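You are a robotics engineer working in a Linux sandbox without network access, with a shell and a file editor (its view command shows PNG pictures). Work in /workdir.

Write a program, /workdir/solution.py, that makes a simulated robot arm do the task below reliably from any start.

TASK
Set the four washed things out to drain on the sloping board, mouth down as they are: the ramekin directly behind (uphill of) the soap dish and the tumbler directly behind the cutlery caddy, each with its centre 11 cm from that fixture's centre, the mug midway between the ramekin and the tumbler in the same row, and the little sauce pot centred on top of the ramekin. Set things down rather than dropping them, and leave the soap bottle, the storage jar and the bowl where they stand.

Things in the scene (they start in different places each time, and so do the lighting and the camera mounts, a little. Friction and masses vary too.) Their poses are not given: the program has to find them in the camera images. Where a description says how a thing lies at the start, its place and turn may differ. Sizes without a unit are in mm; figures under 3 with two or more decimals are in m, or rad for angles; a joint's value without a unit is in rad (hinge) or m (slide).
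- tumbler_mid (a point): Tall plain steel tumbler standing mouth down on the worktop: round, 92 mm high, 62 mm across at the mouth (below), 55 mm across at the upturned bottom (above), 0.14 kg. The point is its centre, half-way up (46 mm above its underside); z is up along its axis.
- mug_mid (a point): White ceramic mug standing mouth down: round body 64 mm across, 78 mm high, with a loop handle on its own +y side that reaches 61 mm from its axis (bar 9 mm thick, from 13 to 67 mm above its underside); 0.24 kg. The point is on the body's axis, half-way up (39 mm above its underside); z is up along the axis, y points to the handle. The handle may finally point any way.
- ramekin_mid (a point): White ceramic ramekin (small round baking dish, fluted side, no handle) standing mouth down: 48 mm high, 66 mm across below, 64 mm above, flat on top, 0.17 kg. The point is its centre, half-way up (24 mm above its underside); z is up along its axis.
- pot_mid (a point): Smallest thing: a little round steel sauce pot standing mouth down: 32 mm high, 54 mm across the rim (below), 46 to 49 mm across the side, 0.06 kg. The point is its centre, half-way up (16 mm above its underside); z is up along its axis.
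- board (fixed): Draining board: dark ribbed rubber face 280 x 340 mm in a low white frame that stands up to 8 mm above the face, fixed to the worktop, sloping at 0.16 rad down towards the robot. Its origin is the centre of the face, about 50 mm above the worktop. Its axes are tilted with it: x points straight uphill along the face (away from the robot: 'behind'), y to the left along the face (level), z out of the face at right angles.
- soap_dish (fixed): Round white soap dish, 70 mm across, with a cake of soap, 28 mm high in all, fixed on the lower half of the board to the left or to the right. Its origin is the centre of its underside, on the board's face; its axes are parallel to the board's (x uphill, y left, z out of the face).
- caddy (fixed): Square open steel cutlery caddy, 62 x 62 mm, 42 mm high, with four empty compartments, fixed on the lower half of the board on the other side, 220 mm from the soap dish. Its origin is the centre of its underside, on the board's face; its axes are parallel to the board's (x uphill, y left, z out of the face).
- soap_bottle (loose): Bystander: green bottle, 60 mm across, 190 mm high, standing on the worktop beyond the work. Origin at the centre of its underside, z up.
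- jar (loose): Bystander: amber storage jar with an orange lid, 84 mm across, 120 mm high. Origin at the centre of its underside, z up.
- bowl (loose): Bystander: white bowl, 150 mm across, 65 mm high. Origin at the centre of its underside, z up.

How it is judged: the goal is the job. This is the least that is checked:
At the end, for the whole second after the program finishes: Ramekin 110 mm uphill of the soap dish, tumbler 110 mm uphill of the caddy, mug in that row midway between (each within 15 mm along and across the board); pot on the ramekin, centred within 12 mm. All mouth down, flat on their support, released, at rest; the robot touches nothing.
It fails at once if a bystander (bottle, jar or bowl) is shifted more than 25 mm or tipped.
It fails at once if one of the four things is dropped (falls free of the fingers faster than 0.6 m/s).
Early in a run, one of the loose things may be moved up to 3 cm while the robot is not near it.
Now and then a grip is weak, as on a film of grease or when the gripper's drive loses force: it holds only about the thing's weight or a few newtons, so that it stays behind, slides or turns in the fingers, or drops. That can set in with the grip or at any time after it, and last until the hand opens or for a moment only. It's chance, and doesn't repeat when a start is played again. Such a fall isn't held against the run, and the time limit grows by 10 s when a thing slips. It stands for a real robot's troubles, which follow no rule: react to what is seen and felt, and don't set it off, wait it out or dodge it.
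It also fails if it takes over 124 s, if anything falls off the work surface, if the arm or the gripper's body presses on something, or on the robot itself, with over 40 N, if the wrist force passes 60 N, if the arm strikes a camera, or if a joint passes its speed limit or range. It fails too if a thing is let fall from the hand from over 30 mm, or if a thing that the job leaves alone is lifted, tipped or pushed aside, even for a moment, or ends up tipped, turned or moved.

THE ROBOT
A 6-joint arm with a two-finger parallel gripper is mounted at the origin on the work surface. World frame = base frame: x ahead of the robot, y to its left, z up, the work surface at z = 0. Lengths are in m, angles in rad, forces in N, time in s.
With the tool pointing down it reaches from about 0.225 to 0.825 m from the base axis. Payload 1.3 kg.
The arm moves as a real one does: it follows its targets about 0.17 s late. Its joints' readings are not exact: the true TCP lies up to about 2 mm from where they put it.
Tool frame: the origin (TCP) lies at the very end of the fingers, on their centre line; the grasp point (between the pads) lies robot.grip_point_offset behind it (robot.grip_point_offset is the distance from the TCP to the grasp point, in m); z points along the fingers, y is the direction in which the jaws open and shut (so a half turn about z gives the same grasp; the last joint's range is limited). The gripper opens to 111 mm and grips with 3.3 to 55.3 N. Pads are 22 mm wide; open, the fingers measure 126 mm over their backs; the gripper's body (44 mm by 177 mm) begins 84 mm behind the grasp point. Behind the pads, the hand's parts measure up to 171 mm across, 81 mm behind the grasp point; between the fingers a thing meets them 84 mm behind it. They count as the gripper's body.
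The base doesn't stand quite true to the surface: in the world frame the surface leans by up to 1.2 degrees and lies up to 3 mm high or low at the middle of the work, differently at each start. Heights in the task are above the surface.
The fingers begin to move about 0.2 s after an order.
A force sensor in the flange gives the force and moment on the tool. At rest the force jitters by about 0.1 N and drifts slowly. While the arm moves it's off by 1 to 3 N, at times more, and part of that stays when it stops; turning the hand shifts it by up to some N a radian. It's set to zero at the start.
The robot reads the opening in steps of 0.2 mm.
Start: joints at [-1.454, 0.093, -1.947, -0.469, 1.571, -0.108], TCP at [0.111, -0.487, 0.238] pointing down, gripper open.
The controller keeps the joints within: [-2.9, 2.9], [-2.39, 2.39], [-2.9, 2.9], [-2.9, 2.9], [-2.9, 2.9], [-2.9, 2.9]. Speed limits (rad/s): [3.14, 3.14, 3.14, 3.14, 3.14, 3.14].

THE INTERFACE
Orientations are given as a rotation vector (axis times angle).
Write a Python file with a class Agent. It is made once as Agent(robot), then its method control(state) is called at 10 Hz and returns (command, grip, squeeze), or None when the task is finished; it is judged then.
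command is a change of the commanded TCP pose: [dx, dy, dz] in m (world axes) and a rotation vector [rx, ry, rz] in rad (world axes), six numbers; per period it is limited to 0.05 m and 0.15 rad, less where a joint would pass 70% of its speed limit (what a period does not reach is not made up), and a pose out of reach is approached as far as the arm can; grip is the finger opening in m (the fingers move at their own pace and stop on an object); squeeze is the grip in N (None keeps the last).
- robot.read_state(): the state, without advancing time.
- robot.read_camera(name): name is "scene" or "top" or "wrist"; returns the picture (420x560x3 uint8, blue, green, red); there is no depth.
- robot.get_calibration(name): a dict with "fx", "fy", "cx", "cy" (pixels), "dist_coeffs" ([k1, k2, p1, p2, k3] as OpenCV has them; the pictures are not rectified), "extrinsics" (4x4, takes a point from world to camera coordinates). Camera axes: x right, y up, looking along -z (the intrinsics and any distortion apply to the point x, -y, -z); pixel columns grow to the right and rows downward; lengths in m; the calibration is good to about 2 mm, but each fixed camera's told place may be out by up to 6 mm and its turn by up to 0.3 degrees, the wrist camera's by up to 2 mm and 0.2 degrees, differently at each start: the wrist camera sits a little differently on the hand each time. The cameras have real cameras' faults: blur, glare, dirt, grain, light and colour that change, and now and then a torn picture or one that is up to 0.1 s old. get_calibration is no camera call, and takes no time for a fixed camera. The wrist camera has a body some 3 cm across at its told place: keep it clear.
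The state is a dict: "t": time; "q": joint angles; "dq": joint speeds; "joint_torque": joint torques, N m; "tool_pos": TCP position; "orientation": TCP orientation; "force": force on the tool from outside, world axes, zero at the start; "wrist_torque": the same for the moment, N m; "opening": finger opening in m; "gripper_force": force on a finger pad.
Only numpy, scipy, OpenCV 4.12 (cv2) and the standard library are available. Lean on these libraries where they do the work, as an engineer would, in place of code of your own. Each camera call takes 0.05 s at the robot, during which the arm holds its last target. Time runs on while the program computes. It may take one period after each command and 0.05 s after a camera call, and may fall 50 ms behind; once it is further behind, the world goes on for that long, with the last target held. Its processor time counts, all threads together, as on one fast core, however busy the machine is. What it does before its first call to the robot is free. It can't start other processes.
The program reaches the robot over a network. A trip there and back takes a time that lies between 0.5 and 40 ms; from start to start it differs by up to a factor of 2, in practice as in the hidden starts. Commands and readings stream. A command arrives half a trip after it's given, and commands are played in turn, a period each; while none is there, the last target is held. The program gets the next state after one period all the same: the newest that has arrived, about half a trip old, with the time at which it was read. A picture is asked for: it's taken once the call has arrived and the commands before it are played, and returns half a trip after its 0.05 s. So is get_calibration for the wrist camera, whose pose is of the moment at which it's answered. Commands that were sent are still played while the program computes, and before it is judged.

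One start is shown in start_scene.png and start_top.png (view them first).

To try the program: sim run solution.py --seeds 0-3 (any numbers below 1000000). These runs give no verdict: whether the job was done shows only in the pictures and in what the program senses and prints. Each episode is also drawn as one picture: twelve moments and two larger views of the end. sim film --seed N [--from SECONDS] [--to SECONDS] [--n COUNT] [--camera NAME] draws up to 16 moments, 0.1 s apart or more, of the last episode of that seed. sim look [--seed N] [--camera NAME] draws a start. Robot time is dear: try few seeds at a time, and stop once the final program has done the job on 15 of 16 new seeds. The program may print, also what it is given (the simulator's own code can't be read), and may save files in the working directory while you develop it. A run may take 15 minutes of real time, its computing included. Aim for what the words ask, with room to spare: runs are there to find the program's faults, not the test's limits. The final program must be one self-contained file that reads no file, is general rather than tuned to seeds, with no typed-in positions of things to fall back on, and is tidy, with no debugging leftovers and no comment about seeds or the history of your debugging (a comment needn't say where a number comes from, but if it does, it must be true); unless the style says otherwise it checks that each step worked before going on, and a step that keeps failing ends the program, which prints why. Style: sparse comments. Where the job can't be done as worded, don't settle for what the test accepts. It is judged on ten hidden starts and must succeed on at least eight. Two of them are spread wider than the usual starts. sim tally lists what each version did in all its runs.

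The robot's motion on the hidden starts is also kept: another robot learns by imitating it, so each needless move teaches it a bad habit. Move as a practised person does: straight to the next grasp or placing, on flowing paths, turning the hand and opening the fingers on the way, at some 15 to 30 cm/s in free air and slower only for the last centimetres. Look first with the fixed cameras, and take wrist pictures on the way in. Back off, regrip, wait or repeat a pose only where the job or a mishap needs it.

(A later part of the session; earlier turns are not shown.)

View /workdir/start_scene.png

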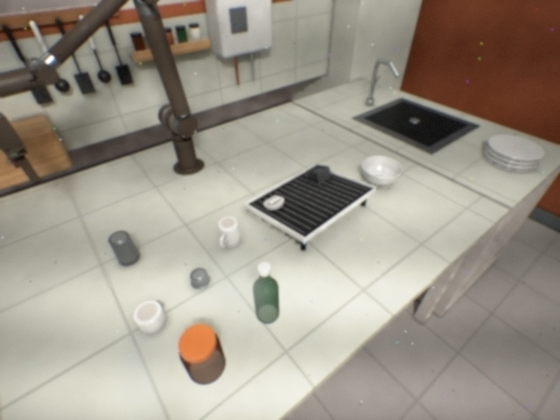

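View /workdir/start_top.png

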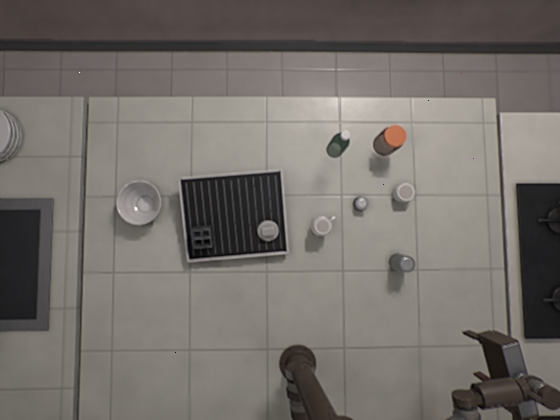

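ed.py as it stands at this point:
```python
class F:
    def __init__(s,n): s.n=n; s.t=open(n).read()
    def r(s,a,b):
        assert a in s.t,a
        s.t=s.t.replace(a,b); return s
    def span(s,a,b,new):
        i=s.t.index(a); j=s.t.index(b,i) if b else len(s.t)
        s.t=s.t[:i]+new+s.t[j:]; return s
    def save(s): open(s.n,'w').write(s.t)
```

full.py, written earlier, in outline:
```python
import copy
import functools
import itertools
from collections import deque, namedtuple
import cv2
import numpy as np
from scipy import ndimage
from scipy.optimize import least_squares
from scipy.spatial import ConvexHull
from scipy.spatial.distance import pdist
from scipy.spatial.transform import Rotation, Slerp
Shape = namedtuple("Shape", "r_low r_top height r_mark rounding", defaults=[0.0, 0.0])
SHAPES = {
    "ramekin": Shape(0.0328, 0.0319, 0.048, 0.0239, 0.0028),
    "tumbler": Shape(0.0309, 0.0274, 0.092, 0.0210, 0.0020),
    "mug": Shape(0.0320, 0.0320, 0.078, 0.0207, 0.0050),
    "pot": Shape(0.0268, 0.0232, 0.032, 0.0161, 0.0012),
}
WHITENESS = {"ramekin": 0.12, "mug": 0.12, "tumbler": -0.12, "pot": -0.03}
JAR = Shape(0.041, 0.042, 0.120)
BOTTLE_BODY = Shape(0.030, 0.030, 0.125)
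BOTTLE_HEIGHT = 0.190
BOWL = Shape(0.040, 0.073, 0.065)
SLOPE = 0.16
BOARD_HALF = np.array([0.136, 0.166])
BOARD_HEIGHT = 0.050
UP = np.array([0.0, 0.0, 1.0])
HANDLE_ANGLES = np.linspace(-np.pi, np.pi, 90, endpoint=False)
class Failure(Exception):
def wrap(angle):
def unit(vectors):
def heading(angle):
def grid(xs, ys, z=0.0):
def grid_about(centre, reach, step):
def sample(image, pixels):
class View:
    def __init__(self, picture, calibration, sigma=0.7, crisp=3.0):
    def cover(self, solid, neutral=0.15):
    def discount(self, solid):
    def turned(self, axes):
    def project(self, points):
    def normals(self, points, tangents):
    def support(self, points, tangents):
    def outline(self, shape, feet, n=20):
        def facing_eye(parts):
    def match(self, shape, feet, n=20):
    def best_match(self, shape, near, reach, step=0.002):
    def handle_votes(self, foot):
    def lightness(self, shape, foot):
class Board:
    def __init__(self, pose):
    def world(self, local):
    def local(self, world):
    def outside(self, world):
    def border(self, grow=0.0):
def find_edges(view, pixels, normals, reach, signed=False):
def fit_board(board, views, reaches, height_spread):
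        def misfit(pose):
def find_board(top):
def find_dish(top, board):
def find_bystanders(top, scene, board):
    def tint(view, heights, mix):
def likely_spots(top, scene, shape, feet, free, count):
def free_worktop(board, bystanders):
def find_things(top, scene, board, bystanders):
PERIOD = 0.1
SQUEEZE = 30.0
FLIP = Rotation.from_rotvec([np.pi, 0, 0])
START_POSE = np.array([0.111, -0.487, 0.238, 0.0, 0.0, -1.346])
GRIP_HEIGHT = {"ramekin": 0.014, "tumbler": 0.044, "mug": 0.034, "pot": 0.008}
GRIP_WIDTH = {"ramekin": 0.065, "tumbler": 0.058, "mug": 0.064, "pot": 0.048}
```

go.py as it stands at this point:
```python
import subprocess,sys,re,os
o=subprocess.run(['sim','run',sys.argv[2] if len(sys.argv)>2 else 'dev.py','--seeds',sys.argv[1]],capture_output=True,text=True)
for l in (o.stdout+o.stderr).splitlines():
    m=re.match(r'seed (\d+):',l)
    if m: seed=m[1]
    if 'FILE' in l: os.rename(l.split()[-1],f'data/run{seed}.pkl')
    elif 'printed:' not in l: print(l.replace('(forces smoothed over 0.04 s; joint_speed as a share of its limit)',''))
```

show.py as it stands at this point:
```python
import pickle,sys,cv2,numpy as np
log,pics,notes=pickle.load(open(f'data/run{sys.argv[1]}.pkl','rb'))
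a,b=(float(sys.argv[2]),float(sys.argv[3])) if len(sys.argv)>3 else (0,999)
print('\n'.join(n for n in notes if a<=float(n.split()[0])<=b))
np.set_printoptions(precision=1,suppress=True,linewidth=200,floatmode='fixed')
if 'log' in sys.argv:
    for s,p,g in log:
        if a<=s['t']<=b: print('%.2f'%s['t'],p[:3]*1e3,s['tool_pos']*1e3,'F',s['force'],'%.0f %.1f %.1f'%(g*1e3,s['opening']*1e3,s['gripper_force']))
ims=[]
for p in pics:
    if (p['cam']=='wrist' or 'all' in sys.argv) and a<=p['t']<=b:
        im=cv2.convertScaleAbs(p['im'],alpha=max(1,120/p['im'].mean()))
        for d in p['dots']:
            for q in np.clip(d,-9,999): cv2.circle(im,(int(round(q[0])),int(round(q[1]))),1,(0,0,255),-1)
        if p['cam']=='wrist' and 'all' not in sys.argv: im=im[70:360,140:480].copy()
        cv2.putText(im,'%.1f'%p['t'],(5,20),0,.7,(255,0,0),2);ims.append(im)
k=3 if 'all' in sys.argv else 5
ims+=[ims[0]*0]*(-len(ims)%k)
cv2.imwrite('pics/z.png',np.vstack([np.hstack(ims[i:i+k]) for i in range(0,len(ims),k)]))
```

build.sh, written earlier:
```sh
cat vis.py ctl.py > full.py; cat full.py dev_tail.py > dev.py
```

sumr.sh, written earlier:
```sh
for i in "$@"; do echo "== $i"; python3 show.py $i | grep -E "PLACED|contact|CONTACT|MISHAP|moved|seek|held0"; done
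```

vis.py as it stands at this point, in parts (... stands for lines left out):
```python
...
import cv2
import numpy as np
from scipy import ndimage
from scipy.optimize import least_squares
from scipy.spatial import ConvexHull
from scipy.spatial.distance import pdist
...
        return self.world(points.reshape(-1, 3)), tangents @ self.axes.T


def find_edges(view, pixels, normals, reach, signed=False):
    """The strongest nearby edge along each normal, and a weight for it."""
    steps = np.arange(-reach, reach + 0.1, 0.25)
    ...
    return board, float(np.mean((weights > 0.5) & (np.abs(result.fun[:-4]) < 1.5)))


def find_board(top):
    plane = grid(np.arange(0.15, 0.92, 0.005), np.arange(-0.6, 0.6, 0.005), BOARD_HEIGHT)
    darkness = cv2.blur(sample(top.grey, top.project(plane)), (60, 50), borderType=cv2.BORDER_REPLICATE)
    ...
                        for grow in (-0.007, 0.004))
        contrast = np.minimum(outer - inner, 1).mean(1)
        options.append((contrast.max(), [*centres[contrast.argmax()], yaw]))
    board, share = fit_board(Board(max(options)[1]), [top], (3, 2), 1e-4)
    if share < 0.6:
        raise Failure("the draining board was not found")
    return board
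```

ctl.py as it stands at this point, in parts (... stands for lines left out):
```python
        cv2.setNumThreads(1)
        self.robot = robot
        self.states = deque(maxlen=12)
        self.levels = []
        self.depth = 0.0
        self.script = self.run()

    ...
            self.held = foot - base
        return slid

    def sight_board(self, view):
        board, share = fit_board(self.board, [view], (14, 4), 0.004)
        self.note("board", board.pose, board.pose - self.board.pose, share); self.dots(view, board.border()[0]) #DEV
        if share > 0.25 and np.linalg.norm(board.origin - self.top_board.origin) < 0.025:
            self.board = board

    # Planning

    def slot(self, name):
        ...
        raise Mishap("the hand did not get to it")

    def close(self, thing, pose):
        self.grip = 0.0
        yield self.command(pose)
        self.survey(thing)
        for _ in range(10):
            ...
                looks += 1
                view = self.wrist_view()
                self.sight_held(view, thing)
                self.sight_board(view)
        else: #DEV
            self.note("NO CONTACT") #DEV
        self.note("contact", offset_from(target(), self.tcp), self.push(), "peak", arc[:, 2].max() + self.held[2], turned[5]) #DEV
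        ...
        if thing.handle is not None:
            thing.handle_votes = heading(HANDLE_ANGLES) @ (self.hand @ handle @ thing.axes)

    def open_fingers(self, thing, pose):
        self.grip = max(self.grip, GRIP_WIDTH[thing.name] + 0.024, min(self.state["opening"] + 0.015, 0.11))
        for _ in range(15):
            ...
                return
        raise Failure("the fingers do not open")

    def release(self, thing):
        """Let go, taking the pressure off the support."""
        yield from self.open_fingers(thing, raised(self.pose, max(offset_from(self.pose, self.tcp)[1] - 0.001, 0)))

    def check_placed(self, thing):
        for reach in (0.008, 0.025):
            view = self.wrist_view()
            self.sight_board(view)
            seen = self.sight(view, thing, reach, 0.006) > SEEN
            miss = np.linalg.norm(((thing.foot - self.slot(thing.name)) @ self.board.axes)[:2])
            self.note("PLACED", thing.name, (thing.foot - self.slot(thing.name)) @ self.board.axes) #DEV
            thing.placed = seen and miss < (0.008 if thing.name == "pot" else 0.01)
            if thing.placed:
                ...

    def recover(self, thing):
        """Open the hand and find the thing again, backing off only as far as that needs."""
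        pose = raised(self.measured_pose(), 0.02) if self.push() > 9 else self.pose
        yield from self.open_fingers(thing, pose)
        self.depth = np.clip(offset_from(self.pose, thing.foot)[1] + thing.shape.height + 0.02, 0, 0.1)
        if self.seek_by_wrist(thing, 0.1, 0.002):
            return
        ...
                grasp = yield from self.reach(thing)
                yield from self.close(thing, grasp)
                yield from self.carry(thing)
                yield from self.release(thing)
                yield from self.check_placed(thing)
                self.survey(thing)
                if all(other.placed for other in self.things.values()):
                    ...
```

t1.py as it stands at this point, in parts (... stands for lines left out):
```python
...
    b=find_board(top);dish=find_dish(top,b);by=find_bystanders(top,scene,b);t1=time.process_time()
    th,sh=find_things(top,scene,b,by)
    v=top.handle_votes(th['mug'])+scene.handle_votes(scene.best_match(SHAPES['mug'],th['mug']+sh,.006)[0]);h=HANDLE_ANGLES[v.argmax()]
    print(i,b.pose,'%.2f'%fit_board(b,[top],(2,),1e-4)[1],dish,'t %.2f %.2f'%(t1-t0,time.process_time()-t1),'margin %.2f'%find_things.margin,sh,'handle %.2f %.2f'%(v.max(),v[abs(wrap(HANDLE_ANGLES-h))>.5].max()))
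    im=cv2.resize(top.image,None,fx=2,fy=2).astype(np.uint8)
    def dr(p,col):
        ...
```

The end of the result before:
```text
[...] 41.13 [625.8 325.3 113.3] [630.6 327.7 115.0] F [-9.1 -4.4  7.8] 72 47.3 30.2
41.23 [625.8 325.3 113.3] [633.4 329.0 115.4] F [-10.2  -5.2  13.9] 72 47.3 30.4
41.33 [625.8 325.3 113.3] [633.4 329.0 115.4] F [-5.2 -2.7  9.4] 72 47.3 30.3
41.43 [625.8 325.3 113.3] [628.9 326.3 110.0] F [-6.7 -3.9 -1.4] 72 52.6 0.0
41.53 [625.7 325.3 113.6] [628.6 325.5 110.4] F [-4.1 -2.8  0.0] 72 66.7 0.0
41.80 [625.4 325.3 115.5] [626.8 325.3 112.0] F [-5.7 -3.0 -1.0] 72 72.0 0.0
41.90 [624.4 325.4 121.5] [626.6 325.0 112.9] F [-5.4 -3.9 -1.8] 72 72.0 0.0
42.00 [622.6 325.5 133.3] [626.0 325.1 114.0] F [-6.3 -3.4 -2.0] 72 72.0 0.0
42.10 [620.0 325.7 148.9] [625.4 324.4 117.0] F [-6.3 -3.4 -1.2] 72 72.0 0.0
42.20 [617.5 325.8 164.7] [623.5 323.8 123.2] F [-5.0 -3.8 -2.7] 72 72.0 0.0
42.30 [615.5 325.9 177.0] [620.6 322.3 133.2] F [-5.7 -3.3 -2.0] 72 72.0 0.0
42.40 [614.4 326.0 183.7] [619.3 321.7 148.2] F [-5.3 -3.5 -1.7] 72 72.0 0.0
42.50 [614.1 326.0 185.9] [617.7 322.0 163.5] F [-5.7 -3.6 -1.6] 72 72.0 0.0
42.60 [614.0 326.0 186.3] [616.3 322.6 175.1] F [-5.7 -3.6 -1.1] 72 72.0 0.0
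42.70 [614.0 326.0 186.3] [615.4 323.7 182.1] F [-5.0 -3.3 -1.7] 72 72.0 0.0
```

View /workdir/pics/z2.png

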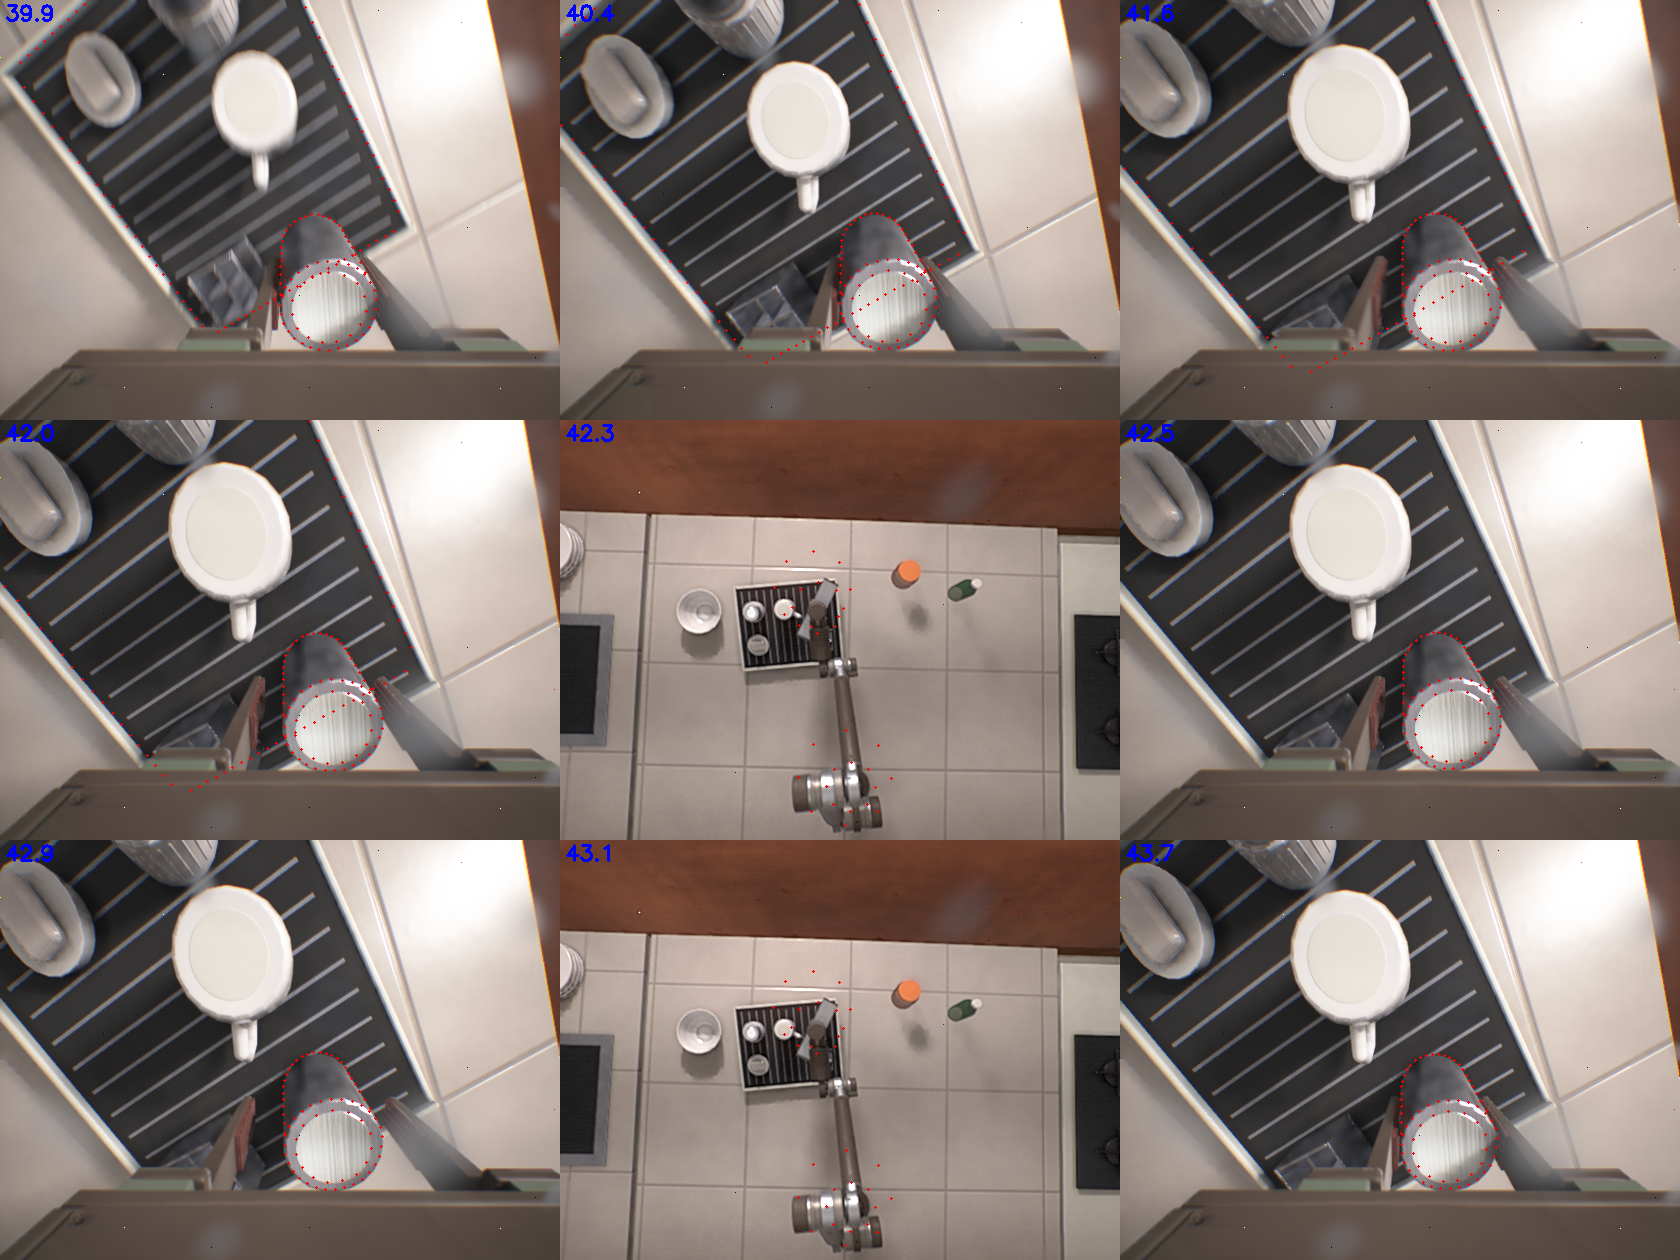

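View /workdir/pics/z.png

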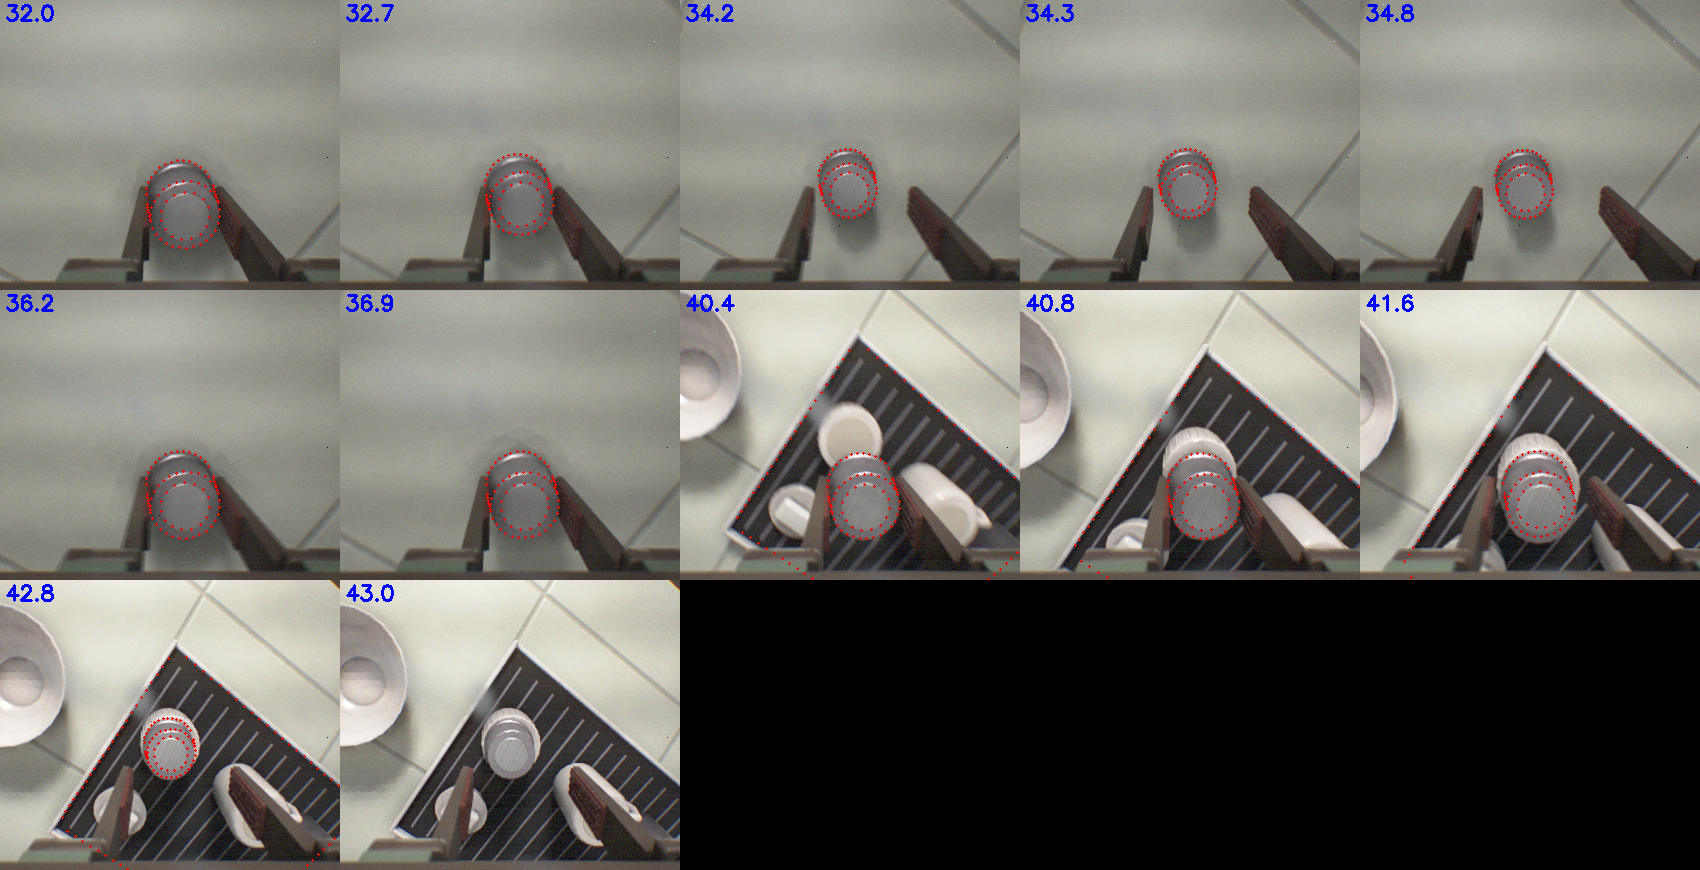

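```bash
cd /workdir; python3 - <<'E'
from ed import F
v=F('vis.py')
v.span("def find_edges","def find_board",'''def find_frame(view, board, reach):
    """Pixels near the board's border where its dark face meets the white frame."""
    points, tangents = board.border()
    pixels, inward = view.normals(points, tangents)
    steps = np.arange(-reach, reach + 1e-4, 0.0004)
    outward = unit(np.cross(tangents, board.axes[:, 2]))[:, None]

    def across(shift):
        return view.project(points[:, None] + (steps + shift)[:, None] * outward)

    probes = across(0)
    slope = -(sample(view.gradient, probes) * inward[:, None]).sum(-1)
    contrast = sample(view.grey, across(0.005)) - sample(view.grey, across(-0.005))
    best = (slope.clip(0) * contrast.clip(0)).argmax(1)
    pick = np.arange(len(best)), best
    inside = ((pixels > 15) & (pixels < np.array(view.grey.shape[::-1]) - 15)).all(1)
    good = inside & (slope[pick] > view.noise) & (contrast[pick] > 0.25) & (best > 0) & (best < len(steps) - 1)
    return good, probes[pick][good], inward[good]


def fit_board(board, view, reaches, height_spread):
    """The board that fits a view, the share of its border that was seen, and the fit's information matrix."""
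    start = board.pose
    spread = np.array([0.01, 0.01, height_spread, 0.05])
    for reach in reaches:
        good, edges, normals = find_frame(view, board, reach)

        def misfit(pose):
            errors = ((view.project(Board(pose).border()[0])[good] - edges) * normals).sum(1)
            return np.r_[errors, (pose - start) / spread]

        result = least_squares(misfit, board.pose, lambda pose: approx_fprime(pose, misfit, 1e-4),
                               loss="soft_l1", max_nfev=8)
        board = Board(result.x)
    return board, np.sum(np.abs(result.fun[:-4]) < 1.5) / len(good), result.jac[:-4].T @ result.jac[:-4]


''').r("board, share = fit_board(Board(max(options)[1]), [top], (3, 2), 1e-4)\n    if share < 0.6","board, share, _ = fit_board(Board(max(options)[1]), top, (0.01, 0.006), 1e-4)\n    if share < 0.4").r("import least_squares","import approx_fprime, least_squares")
v.save()
c=F('ctl.py')
c.span("    def sight_board","    # Planning",'''    def sight_board(self, view, blur):
        """Kalman update of the board's pose from a wrist view whose own place is good to about `blur`."""
        view = copy.deepcopy(view)
        for thing in self.things.values():
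            local = view.turned(self.board.axes)
            if self.board.outside(thing.foot) < 0:
                stout = thing.shape._replace(r_low=thing.shape.r_low + 0.007, r_top=thing.shape.r_top + 0.007)
                local.cover(local.outline(stout, thing.foot @ self.board.axes)[0])
        reach = 0.003 + 2 * np.sqrt(self.board_doubt.diagonal()[:2].max() + blur ** 2)
        board, share, information = fit_board(self.board, view, (reach, 0.003), 0.004)
        noise = np.linalg.inv(0.05 * information + 10 * np.eye(4)) + np.diag(np.square([blur, blur, blur, 3 * blur]))
        change, weight = board.pose - self.board.pose, np.linalg.inv(self.board_doubt + noise)
        if share > 0.12 and change @ weight @ change < 16:
            gain = self.board_doubt @ weight
            self.board = Board(self.board.pose + gain @ change)
            self.board_doubt = self.board_doubt - gain @ self.board_doubt
        self.note("board", self.board.pose, change, share, change @ weight @ change, np.sqrt(self.board_doubt.diagonal())); self.dots(view, board.border()[0]) #DEV

''')
c.r("        self.levels = []\n","        self.board_doubt = np.diag(np.square([0.007, 0.007, 0.004, 0.008]))\n        self.levels = []\n")
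c.r("self.grip = 0.0\n","self.grip = GRIP_WIDTH[thing.name] - 0.014\n")
c.span("    def carry","    def open_fingers",'''    def holding(self, thing):
        return self.state["opening"] > GRIP_WIDTH[thing.name] - 0.009

    def carry(self, thing):
        """Lift the held thing over to its place, and lower it until the support is felt."""
        start, normal = self.pose, self.board.axes[:, 2]
        discs = [*hand_discs(GRIP_WIDTH[thing.name] + 0.024), (*self.held, thing.shape.r_low)]
        handle_uphill = None
        if thing.handle is not None:
            handle = heading(thing.handle - start[5])
            handle_uphill = self.board.pose[3] + start[5] - thing.handle
            discs.append((*(self.held + 0.047 * handle + 0.013 * UP), 0.015))
        discs = np.array(discs)
        rough = pose_of(self.slot(thing.name) - normal * self.held[2], normal, start[5])
        obstacles = self.obstacles([thing.name])
        turned = obstacles.best_turn(rough, discs, 0.007, handle_uphill)[0]

        def target():
            return np.r_[self.slot(thing.name) - rotation_of(turned).apply(self.held), turned[3:]]

        planned = target()
        lifted, hover = raised(start, 0.05), raised(planned, 0.045)
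        arc = obstacles.arc(lifted, hover, discs) if offset_from(planned, start)[0] > 0.03 else []
        path = timed(start, [(lifted, 0.13), *((pose, 0.25) for pose in arc), (hover, 0.18),
                             (raised(planned, 0.005), 0.08), (raised(planned, -0.018), 0.018)])
        shift, looks = np.zeros(6), 0
        for pose in path:
            shift = self.steer(shift, target() - planned)
            yield self.command(pose + shift)
            if not self.holding(thing):
                raise Mishap("it slipped out of the fingers")
            beside, above = offset_from(target(), self.tcp)
            if looks:
                thing.foot = self.tcp + self.hand @ self.held
            if looks >= 2 and self.push() > (3 if above < 0.008 else 6):
                break
            slipping = self.state["gripper_force"] < 0.4 * SQUEEZE
            if looks == 0 and offset_from(start, self.tcp)[1] > 0.008 and not slipping:
                looks, slipping = 1, self.sight_held(self.wrist_view(), thing)
            elif beside < 0.025 and (looks == 1 or looks == 2 and above < 0.03):
                looks += 1
                view = self.wrist_view()
                self.sight_held(view, thing)
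                thing.foot = view.tcp + view.hand @ self.held
                self.sight_board(view, 0.005 if looks == 2 else 0.0025)
            if slipping and offset_from(planned, self.pose)[0] > 0.06:
                yield from self.put_aside(thing, discs)
                raise Mishap("the grip gave way")
        else: #DEV
            self.note("NO CONTACT") #DEV
        self.note("contact", offset_from(target(), self.tcp), self.push(), "peak", np.max(path, 0)[2] + self.held[2], turned[5]) #DEV
        thing.axes = self.board.axes
        if thing.handle is not None:
            thing.handle_votes = heading(HANDLE_ANGLES) @ (self.hand @ handle @ thing.axes)

    def put_aside(self, thing, discs):
        """Bring a slipping thing down on the nearest free spot."""
        obstacles, options = self.obstacles([thing.name]), []
        for axes, feet, free in self.footings(thing, self.pose[:3], 0.16, 0.01):
            feet = feet[free & (np.abs(self.board.outside(feet)) > 0.05) & (np.linalg.norm(feet, axis=-1) < 0.78)]
            pose = pose_of(np.zeros(3), axes[:, 2], self.pose[5])
            poses = pose + np.pad(feet - rotation_of(pose).apply(self.held), ((0, 0), (0, 3)))
            if len(poses):
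                options += list(poses[np.maximum(*obstacles.gaps(poses, discs))[..., :-1].min((1, 2)) > 0.012])
        if not options:
            raise Failure(f"there is no room to set the slipping {thing.name} down")
        goal = min(options, key=lambda pose: np.linalg.norm(pose[:2] - self.pose[:2]))
        self.note("aside", goal, self.pose) #DEV
        over = np.r_[goal[:2], max(goal[2], self.pose[2]), goal[3:]]
        path = timed(self.pose, [(over, 0.18), (raised(goal, min(0.012, over[2] - goal[2])), 0.16), (goal, 0.05)])
        for pose in path[1:] + [goal] * 5:
            yield self.command(pose)
            landed = np.linalg.norm(self.tcp - goal[:3]) + np.linalg.norm(pose - goal) < 0.006
            if landed or self.push() > 5 or not self.holding(thing):
                break
        thing.foot = self.tcp + self.hand @ self.held

''')
c.r("            self.sight_board(view)\n            seen","            self.sight_board(view, 0.002 if self.depth else 0.005)\n            seen")
c.r('''        pose = raised(self.measured_pose(), 0.02) if self.push() > 9 else self.pose
        yield from self.open_fingers(thing, pose)
''','''        yield from self.release(thing)
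''')
c.span("    def open_fingers","    def check_placed",'''    def release(self, thing):
        """Let go, taking the pressure off whatever is below."""
        pose = raised(self.pose, max(offset_from(self.pose, self.tcp)[1] - 0.001, 0))
        self.grip = max(self.grip, GRIP_WIDTH[thing.name] + 0.024, min(self.state["opening"] + 0.015, 0.11))
        for _ in range(15):
            yield self.command(pose)
            if self.state["opening"] > self.grip - 0.012:
                return
        raise Failure("the fingers do not open")

''')
c.save()
E
sed -i 's/fit_board(b,\[top\],(2,),1e-4)/fit_board(b,top,(.006,),1e-4)/' t1.py; OMP_NUM_THREADS=1 python3 t1.py 0
cat > judge.py <<'E'
# independent end check from the last top/wrist pictures: things relative to the board found afresh
import pickle,sys
from full import *
ims=[]
for i in sys.argv[1:]:
    log,pics,notes=pickle.load(open(f'data/run{i}.pkl','rb'))
    t0=View(pics[0]['im'],pics[0]['cal'],crisp=2.2);b=find_board(t0);dish=find_dish(t0,b);sg=np.sign(dish[1])
    top=View(pics[-2]['im'],pics[-2]['cal'],crisp=2.2);w=View(pics[-1]['im'],pics[-1]['cal'],1.1)
    bw,sh,_=fit_board(b,w,(.016,.004,.003),.01);out=''
    for n,y,z in (('ramekin',1,0),('mug',0,0),('tumbler',-1,0),('pot',1,.048)):
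        l=np.array([.05,.11*sg*y,z]);out+=' | '+n[:3]
        f,s=top.turned(b.axes).best_match(SHAPES[n],b.world(l)@b.axes,.02,.001)
        out+=' T(%2.0f %2.0f)'%tuple((f-b.world(l)@b.axes)[:2]*1e3) if s>.38 else ' T( -  -)'
        f,s=fit_thing(w.turned(bw.axes),SHAPES[n],bw.world(l)@bw.axes,.015,.002)
        out+=' W(%2.0f %2.0f)'%tuple((f-bw.world(l)@bw.axes)[:2]*1e3) if s>.3 else ' W( -  -)'
    weak=[round(s['t'],1) for s,p,g in log if 1<s['gripper_force']<12]
    print(i,out,'weak',weak[:1]+weak[-1:] if len(weak)>1 else '')
    im=[cv2.convertScaleAbs(p['im'],alpha=max(1,120/p['im'].mean())) for p in (pics[-1],pics[-3])]
    u=View(pics[-3]['im'],pics[-3]['cal']).project(b.origin)
    im=np.hstack([cv2.resize(im[0][:350],(480,300)),cv2.resize(cv2.getRectSubPix(im[1],(200,150),(float(u[0]-15),float(u[1]))),(400,300))]);cv2.putText(im,i,(5,25),0,.9,(0,0,255),2);ims.append(im)
ims+=[ims[0]*0]*(len(ims)%2)
cv2.imwrite('pics/j.png',np.vstack([np.hstack(ims[i:i+2]) for i in range(0,len(ims),2)]))
E
sh build.sh; python3 go.py 8-13 | grep -v drawn; sh sumr.sh 8 9 10 11 12 13 | grep -v held0; python3 judge.py 8 9 10 11 12 13; python3 show.py 8 | grep board
```

View /workdir/pics/j.png

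```text
0 [ 0.534  0.22   0.05  -0.193] 1.00 [-0.061 -0.111  0.   ] t 0.27 0.61 margin 0.78 [-0.012 -0.003  0.   ] handle 0.79 0.17
1 [0.441 0.28  0.05  0.177] 1.00 [-0.058 -0.109  0.   ] t 0.23 0.64 margin 0.63 [ 0.006 -0.009  0.   ] handle 0.76 0.21
2 [ 0.522  0.088  0.05  -0.164] 1.00 [-0.059 -0.11   0.   ] t 0.27 0.59 margin 0.49 [-0.003  0.003  0.   ] handle 1.17 0.26
3 [0.532 0.097 0.05  0.035] 1.00 [-0.059 -0.109  0.   ] t 0.27 0.53 margin 0.66 [0.003 0.003 0.   ] handle 0.86 0.34
4 [ 0.507  0.151  0.05  -0.171] 1.00 [-0.059 -0.11   0.   ] t 0.21 0.53 margin 0.77 [-0.003 -0.     0.   ] handle 0.81 0.24
5 [ 0.564  0.173  0.05  -0.092] 1.00 [-0.059  0.11   0.   ] t 0.22 0.56 margin 0.67 [ 0.006 -0.006  0.   ] handle 0.91 0.31
6 [ 0.572  0.212  0.05  -0.047] 1.00 [-0.059  0.11   0.   ] t 0.22 0.56 margin 0.55 [-0.003  0.003  0.   ] handle 0.28 0.16
7 [ 0.576  0.213  0.05  -0.108] 1.00 [-0.059 -0.11   0.   ] t 0.23 0.57 margin 0.44 [-0. -0.  0.] handle 0.34 0.16
8 [0.559 0.225 0.05  0.111] 1.00 [-0.058  0.111  0.   ] t 0.31 0.64 margin 0.35 [0.006 0.003 0.   ] handle 1.30 0.20
9 [0.55  0.117 0.05  0.108] 1.00 [-0.059  0.111  0.   ] t 0.28 0.67 margin 0.71 [-0.012  0.003  0.   ] handle 0.84 0.21
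10 [ 0.666  0.104  0.05  -0.145] 1.00 [-0.058 -0.11   0.   ] t 0.24 0.54 margin 0.67 [-0.     0.003  0.   ] handle 1.27 0.25
11 [ 0.596  0.168  0.05  -0.186] 1.00 [-0.058  0.111  0.   ] t 0.24 0.55 margin 0.43 [-0.    -0.003  0.   ] handle 0.46 0.19
12 [ 0.481  0.247  0.05  -0.132] 1.00 [-0.059 -0.109  0.   ] t 0.26 0.56 margin 0.49 [-0.    -0.003  0.   ] handle 1.04 0.16
13 [ 0.661  0.141  0.05  -0.095] 1.00 [-0.059 -0.109  0.   ] t 0.26 0.64 margin 0.08 [-0.006 -0.003  0.   ] handle 0.39 0.29
14 [0.582 0.26  0.05  0.15 ] 1.00 [-0.058  0.112  0.   ] t 0.25 0.61 margin 0.54 [-0.003 -0.     0.   ] handle 0.66 0.24
15 [ 0.521  0.23   0.05  -0.182] 1.00 [-0.059  0.112  0.   ] t 0.23 0.56 margin 0.58 [ 0.006 -0.003  0.   ] handle 0.70 0.25
seed 8: ran (45.08 s, 0.52 s of it while the program computed)
  peaks : {'wrist_N': 14.16, 'joint_speed': 0.2}
    All four things were seen in their places.
seed 9: ran (40.86 s, 0.73 s of it while the program computed)
  peaks : {'wrist_N': 11.75, 'joint_speed': 0.23}
    All four things were seen in their places.
seed 10: ran (41.13 s, 0.94 s of it while the program computed)
  peaks : {'wrist_N': 9.71, 'joint_speed': 0.46}
    Trouble with the mug: the grip gave way.
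    All four things were seen in their places.
seed 11: ran (41.16 s, 0.5 s of it while the program computed)
  peaks : {'wrist_N': 10.84, 'joint_speed': 0.45}
    All four things were seen in their places.
seed 12: ran (40.87 s, 0.83 s of it while the program computed)
  peaks : {'wrist_N': 17.7, 'joint_speed': 0.36}
    All four things were seen in their places.
seed 13: ran (40.5 s, 0.63 s of it while the program computed)
  peaks : {'wrist_N': 9.6, 'joint_speed': 0.2}
    All four things were seen in their places.
6 run
== 8
9.76 contact [2.3 -1.1] 8.368 peak 0.112 -0.386
10.25 PLACED ramekin [4.8 -0.6 1.0]
21.12 contact [1.9 -3.3] 3.782 peak 0.146 -1.026
21.61 PLACED pot [2.2 -1.2 -1.0]
31.17 contact [2.6 -3.4] 6.452 peak 0.110 0.574
31.67 PLACED mug [4.2 1.3 -3.0]
41.71 contact [2.1 -6.8] 8.910 peak 0.111 0.734
42.21 PLACED tumbler [3.8 2.4 -2.0]
43.49 PLACED tumbler [4.6 1.3 -1.0]
== 9
9.30 contact [1.7 -3.0] 8.127 peak 0.112 -0.386
9.78 PLACED ramekin [5.2 0.1 1.0]
9.78 moved tumbler [-18.0 18.0 0.0] 0.019 0.419
19.74 contact [1.8 -4.1] 4.633 peak 0.145 -0.386
20.23 PLACED pot [2.4 -0.7 -3.0]
28.77 contact [2.5 -4.9] 3.503 peak 0.112 0.574
29.24 PLACED mug [3.6 1.1 -4.0]
37.54 contact [1.5 -4.4] 3.125 peak 0.112 0.734
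38.02 PLACED tumbler [4.2 1.0 -2.0]
39.27 PLACED tumbler [4.5 0.4 -3.0]
== 10
4.70 moved pot [-15.0 9.0 0.0] 0.276 0.682
9.57 contact [2.1 -2.5] 4.792 peak 0.111 -0.626
10.06 PLACED tumbler [2.2 0.5 -4.0]
15.23 MISHAP the grip gave way
15.72 seek mug [478.4 -349.1 -8.0] 0.487
21.43 contact [1.9 -3.5] 3.574 peak 0.098 0.414
21.93 PLACED mug [3.3 1.4 -2.0]
29.27 contact [1.4 -1.3] 5.794 peak 0.145 0.734
29.77 PLACED ramekin [2.7 1.7 1.0]
37.82 contact [1.5 -4.5] 4.123 peak 0.146 -1.266
38.31 PLACED pot [3.7 -2.5 -1.0]
39.50 PLACED pot [3.7 -1.9 -5.0]
== 11
10.04 contact [1.4 -3.4] 5.964 peak 0.117 -0.706
10.53 PLACED ramekin [3.2 1.8 -1.0]
19.70 contact [1.9 -5.9] 3.300 peak 0.146 0.334
20.19 PLACED pot [2.0 1.5 -5.0]
30.15 contact [1.7 -9.2] 9.645 peak 0.111 0.174
30.65 PLACED mug [3.3 4.5 -5.0]
37.79 contact [2.0 -3.0] 7.835 peak 0.099 -0.866
38.29 PLACED tumbler [2.3 -0.9 -3.0]
39.57 PLACED tumbler [2.6 -1.0 -2.0]
== 12
9.68 contact [1.2 -3.8] 4.706 peak 0.101 -0.226
10.18 PLACED tumbler [3.4 1.2 2.0]
15.01 moved pot [0.0 -6.0 0.0] 0.315 0.423
19.17 contact [1.2 -6.0] 5.686 peak 0.101 0.414
19.65 PLACED mug [1.8 4.2 0.0]
29.25 contact [3.0 0.8] 10.784 peak 0.099 0.734
29.73 PLACED ramekin [3.9 4.4 6.0]
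37.63 contact [3.0 1.8] 6.276 peak 0.146 -0.786
38.12 PLACED pot [1.0 -0.5 3.0]
39.29 PLACED pot [0.2 -0.9 -2.0]
== 13
4.96 moved pot [15.0 -27.0 0.0] 0.000 0.488
9.94 contact [0.8 -2.8] 4.653 peak 0.103 -0.626
10.44 PLACED tumbler [1.8 -0.1 -2.0]
19.38 contact [1.4 -5.4] 4.127 peak 0.137 0.414
19.88 PLACED mug [2.7 3.1 -2.0]
28.71 contact [1.8 -1.8] 4.409 peak 0.100 0.734
29.21 PLACED ramekin [3.5 3.7 2.0]
37.24 contact [1.7 -5.0] 3.825 peak 0.198 1.454
37.74 PLACED pot [-1.8 0.7 -3.0]
38.92 PLACED pot [-2.5 1.3 -1.0]
8  | ram T( 8  1) W( 5 -1) | mug T( 8  1) W( 7  3) | tum T(-17 10) W( 6  5) | pot T(10  6) W( 7 -2) weak 
9  | ram T( 8 -3) W( 6  2) | mug T( 7  1) W( 5  4) | tum T( -  -) W( 5  3) | pot T( 5  9) W( 9  3) weak 
10  | ram T( -  -) W( 6  5) | mug T( 7  4) W( 7  7) | tum T( 8  0) W( -  -) | pot T( -  -) W( 4  3) weak [15.1, 15.4]
11  | ram T( 4  5) W( -  -) | mug T( 7  6) W( 4  9) | tum T( -  -) W( 2  0) | pot T( 6  7) W( -  -) weak 
12  | ram T( 9  0) W(-3 12) | mug T( 2  6) W( 2  7) | tum T( 2  3) W( -  -) | pot T(14 -8) W( 3  6) weak 
13  | ram T( -  -) W( 4  3) | mug T( 6  2) W( 4  5) | tum T( 5  0) W( -  -) | pot T( -  -) W( 1  7) weak 
8.57 board [559.3 225.3 49.4 110.9] [0.9 0.5 -2.1 -6.2] 0.344 0.185 [4.1 4.3 3.3 7.3]
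8.96 board [558.3 227.1 49.6 110.1] [-1.5 3.2 0.2 -4.3] 0.260 0.441 [2.3 2.9 3.2 6.4]
10.25 board [558.1 227.1 49.6 109.7] [-0.6 0.2 -0.0 -2.1] 0.240 0.048 [1.6 2.3 3.2 5.7]
19.92 board [558.2 227.5 48.9 109.5] [0.9 2.2 -2.2 -2.5] 0.406 0.243 [1.5 2.1 2.7 5.5]
20.32 board [558.6 228.5 48.2 109.2] [1.3 3.5 -1.2 -2.9] 0.365 0.925 [1.3 1.8 2.0 5.2]
21.61 board [558.6 228.8 47.9 109.1] [-0.3 1.9 -0.6 -1.3] 0.281 0.179 [1.1 1.6 1.6 5.0]
29.87 board [558.5 228.8 48.1 108.2] [-2.2 0.2 1.8 -9.9] 0.531 0.600 [1.1 1.5 1.5 4.8]
30.27 board [558.1 228.5 49.0 107.4] [-2.4 -0.8 4.6 -2.3] 0.469 2.489 [1.0 1.3 1.4 4.3]
31.67 board [557.5 228.4 50.0 106.7] [-3.0 -0.3 4.0 -1.5] 0.479 3.621 [0.9 1.1 1.2 3.9]
40.22 board [557.7 229.1 49.8 106.0] [4.5 15.0 -4.8 -4.7] 0.469 8.619 [0.9 1.1 1.1 3.8]
40.61 board [557.7 229.3 49.5 105.4] [0.5 2.5 -2.2 -3.2] 0.375 0.946 [0.9 1.1 1.1 3.6]
42.21 board [557.6 228.9 49.3 104.7] [-0.2 -5.4 -2.4 1.1] 0.281 2.661 [0.8 1.0 1.0 3.5]
43.49 board [557.6 228.9 49.4 104.4] [0.6 -1.2 2.4 -8.7] 0.615 0.460 [0.8 1.0 1.0 3.4]
```

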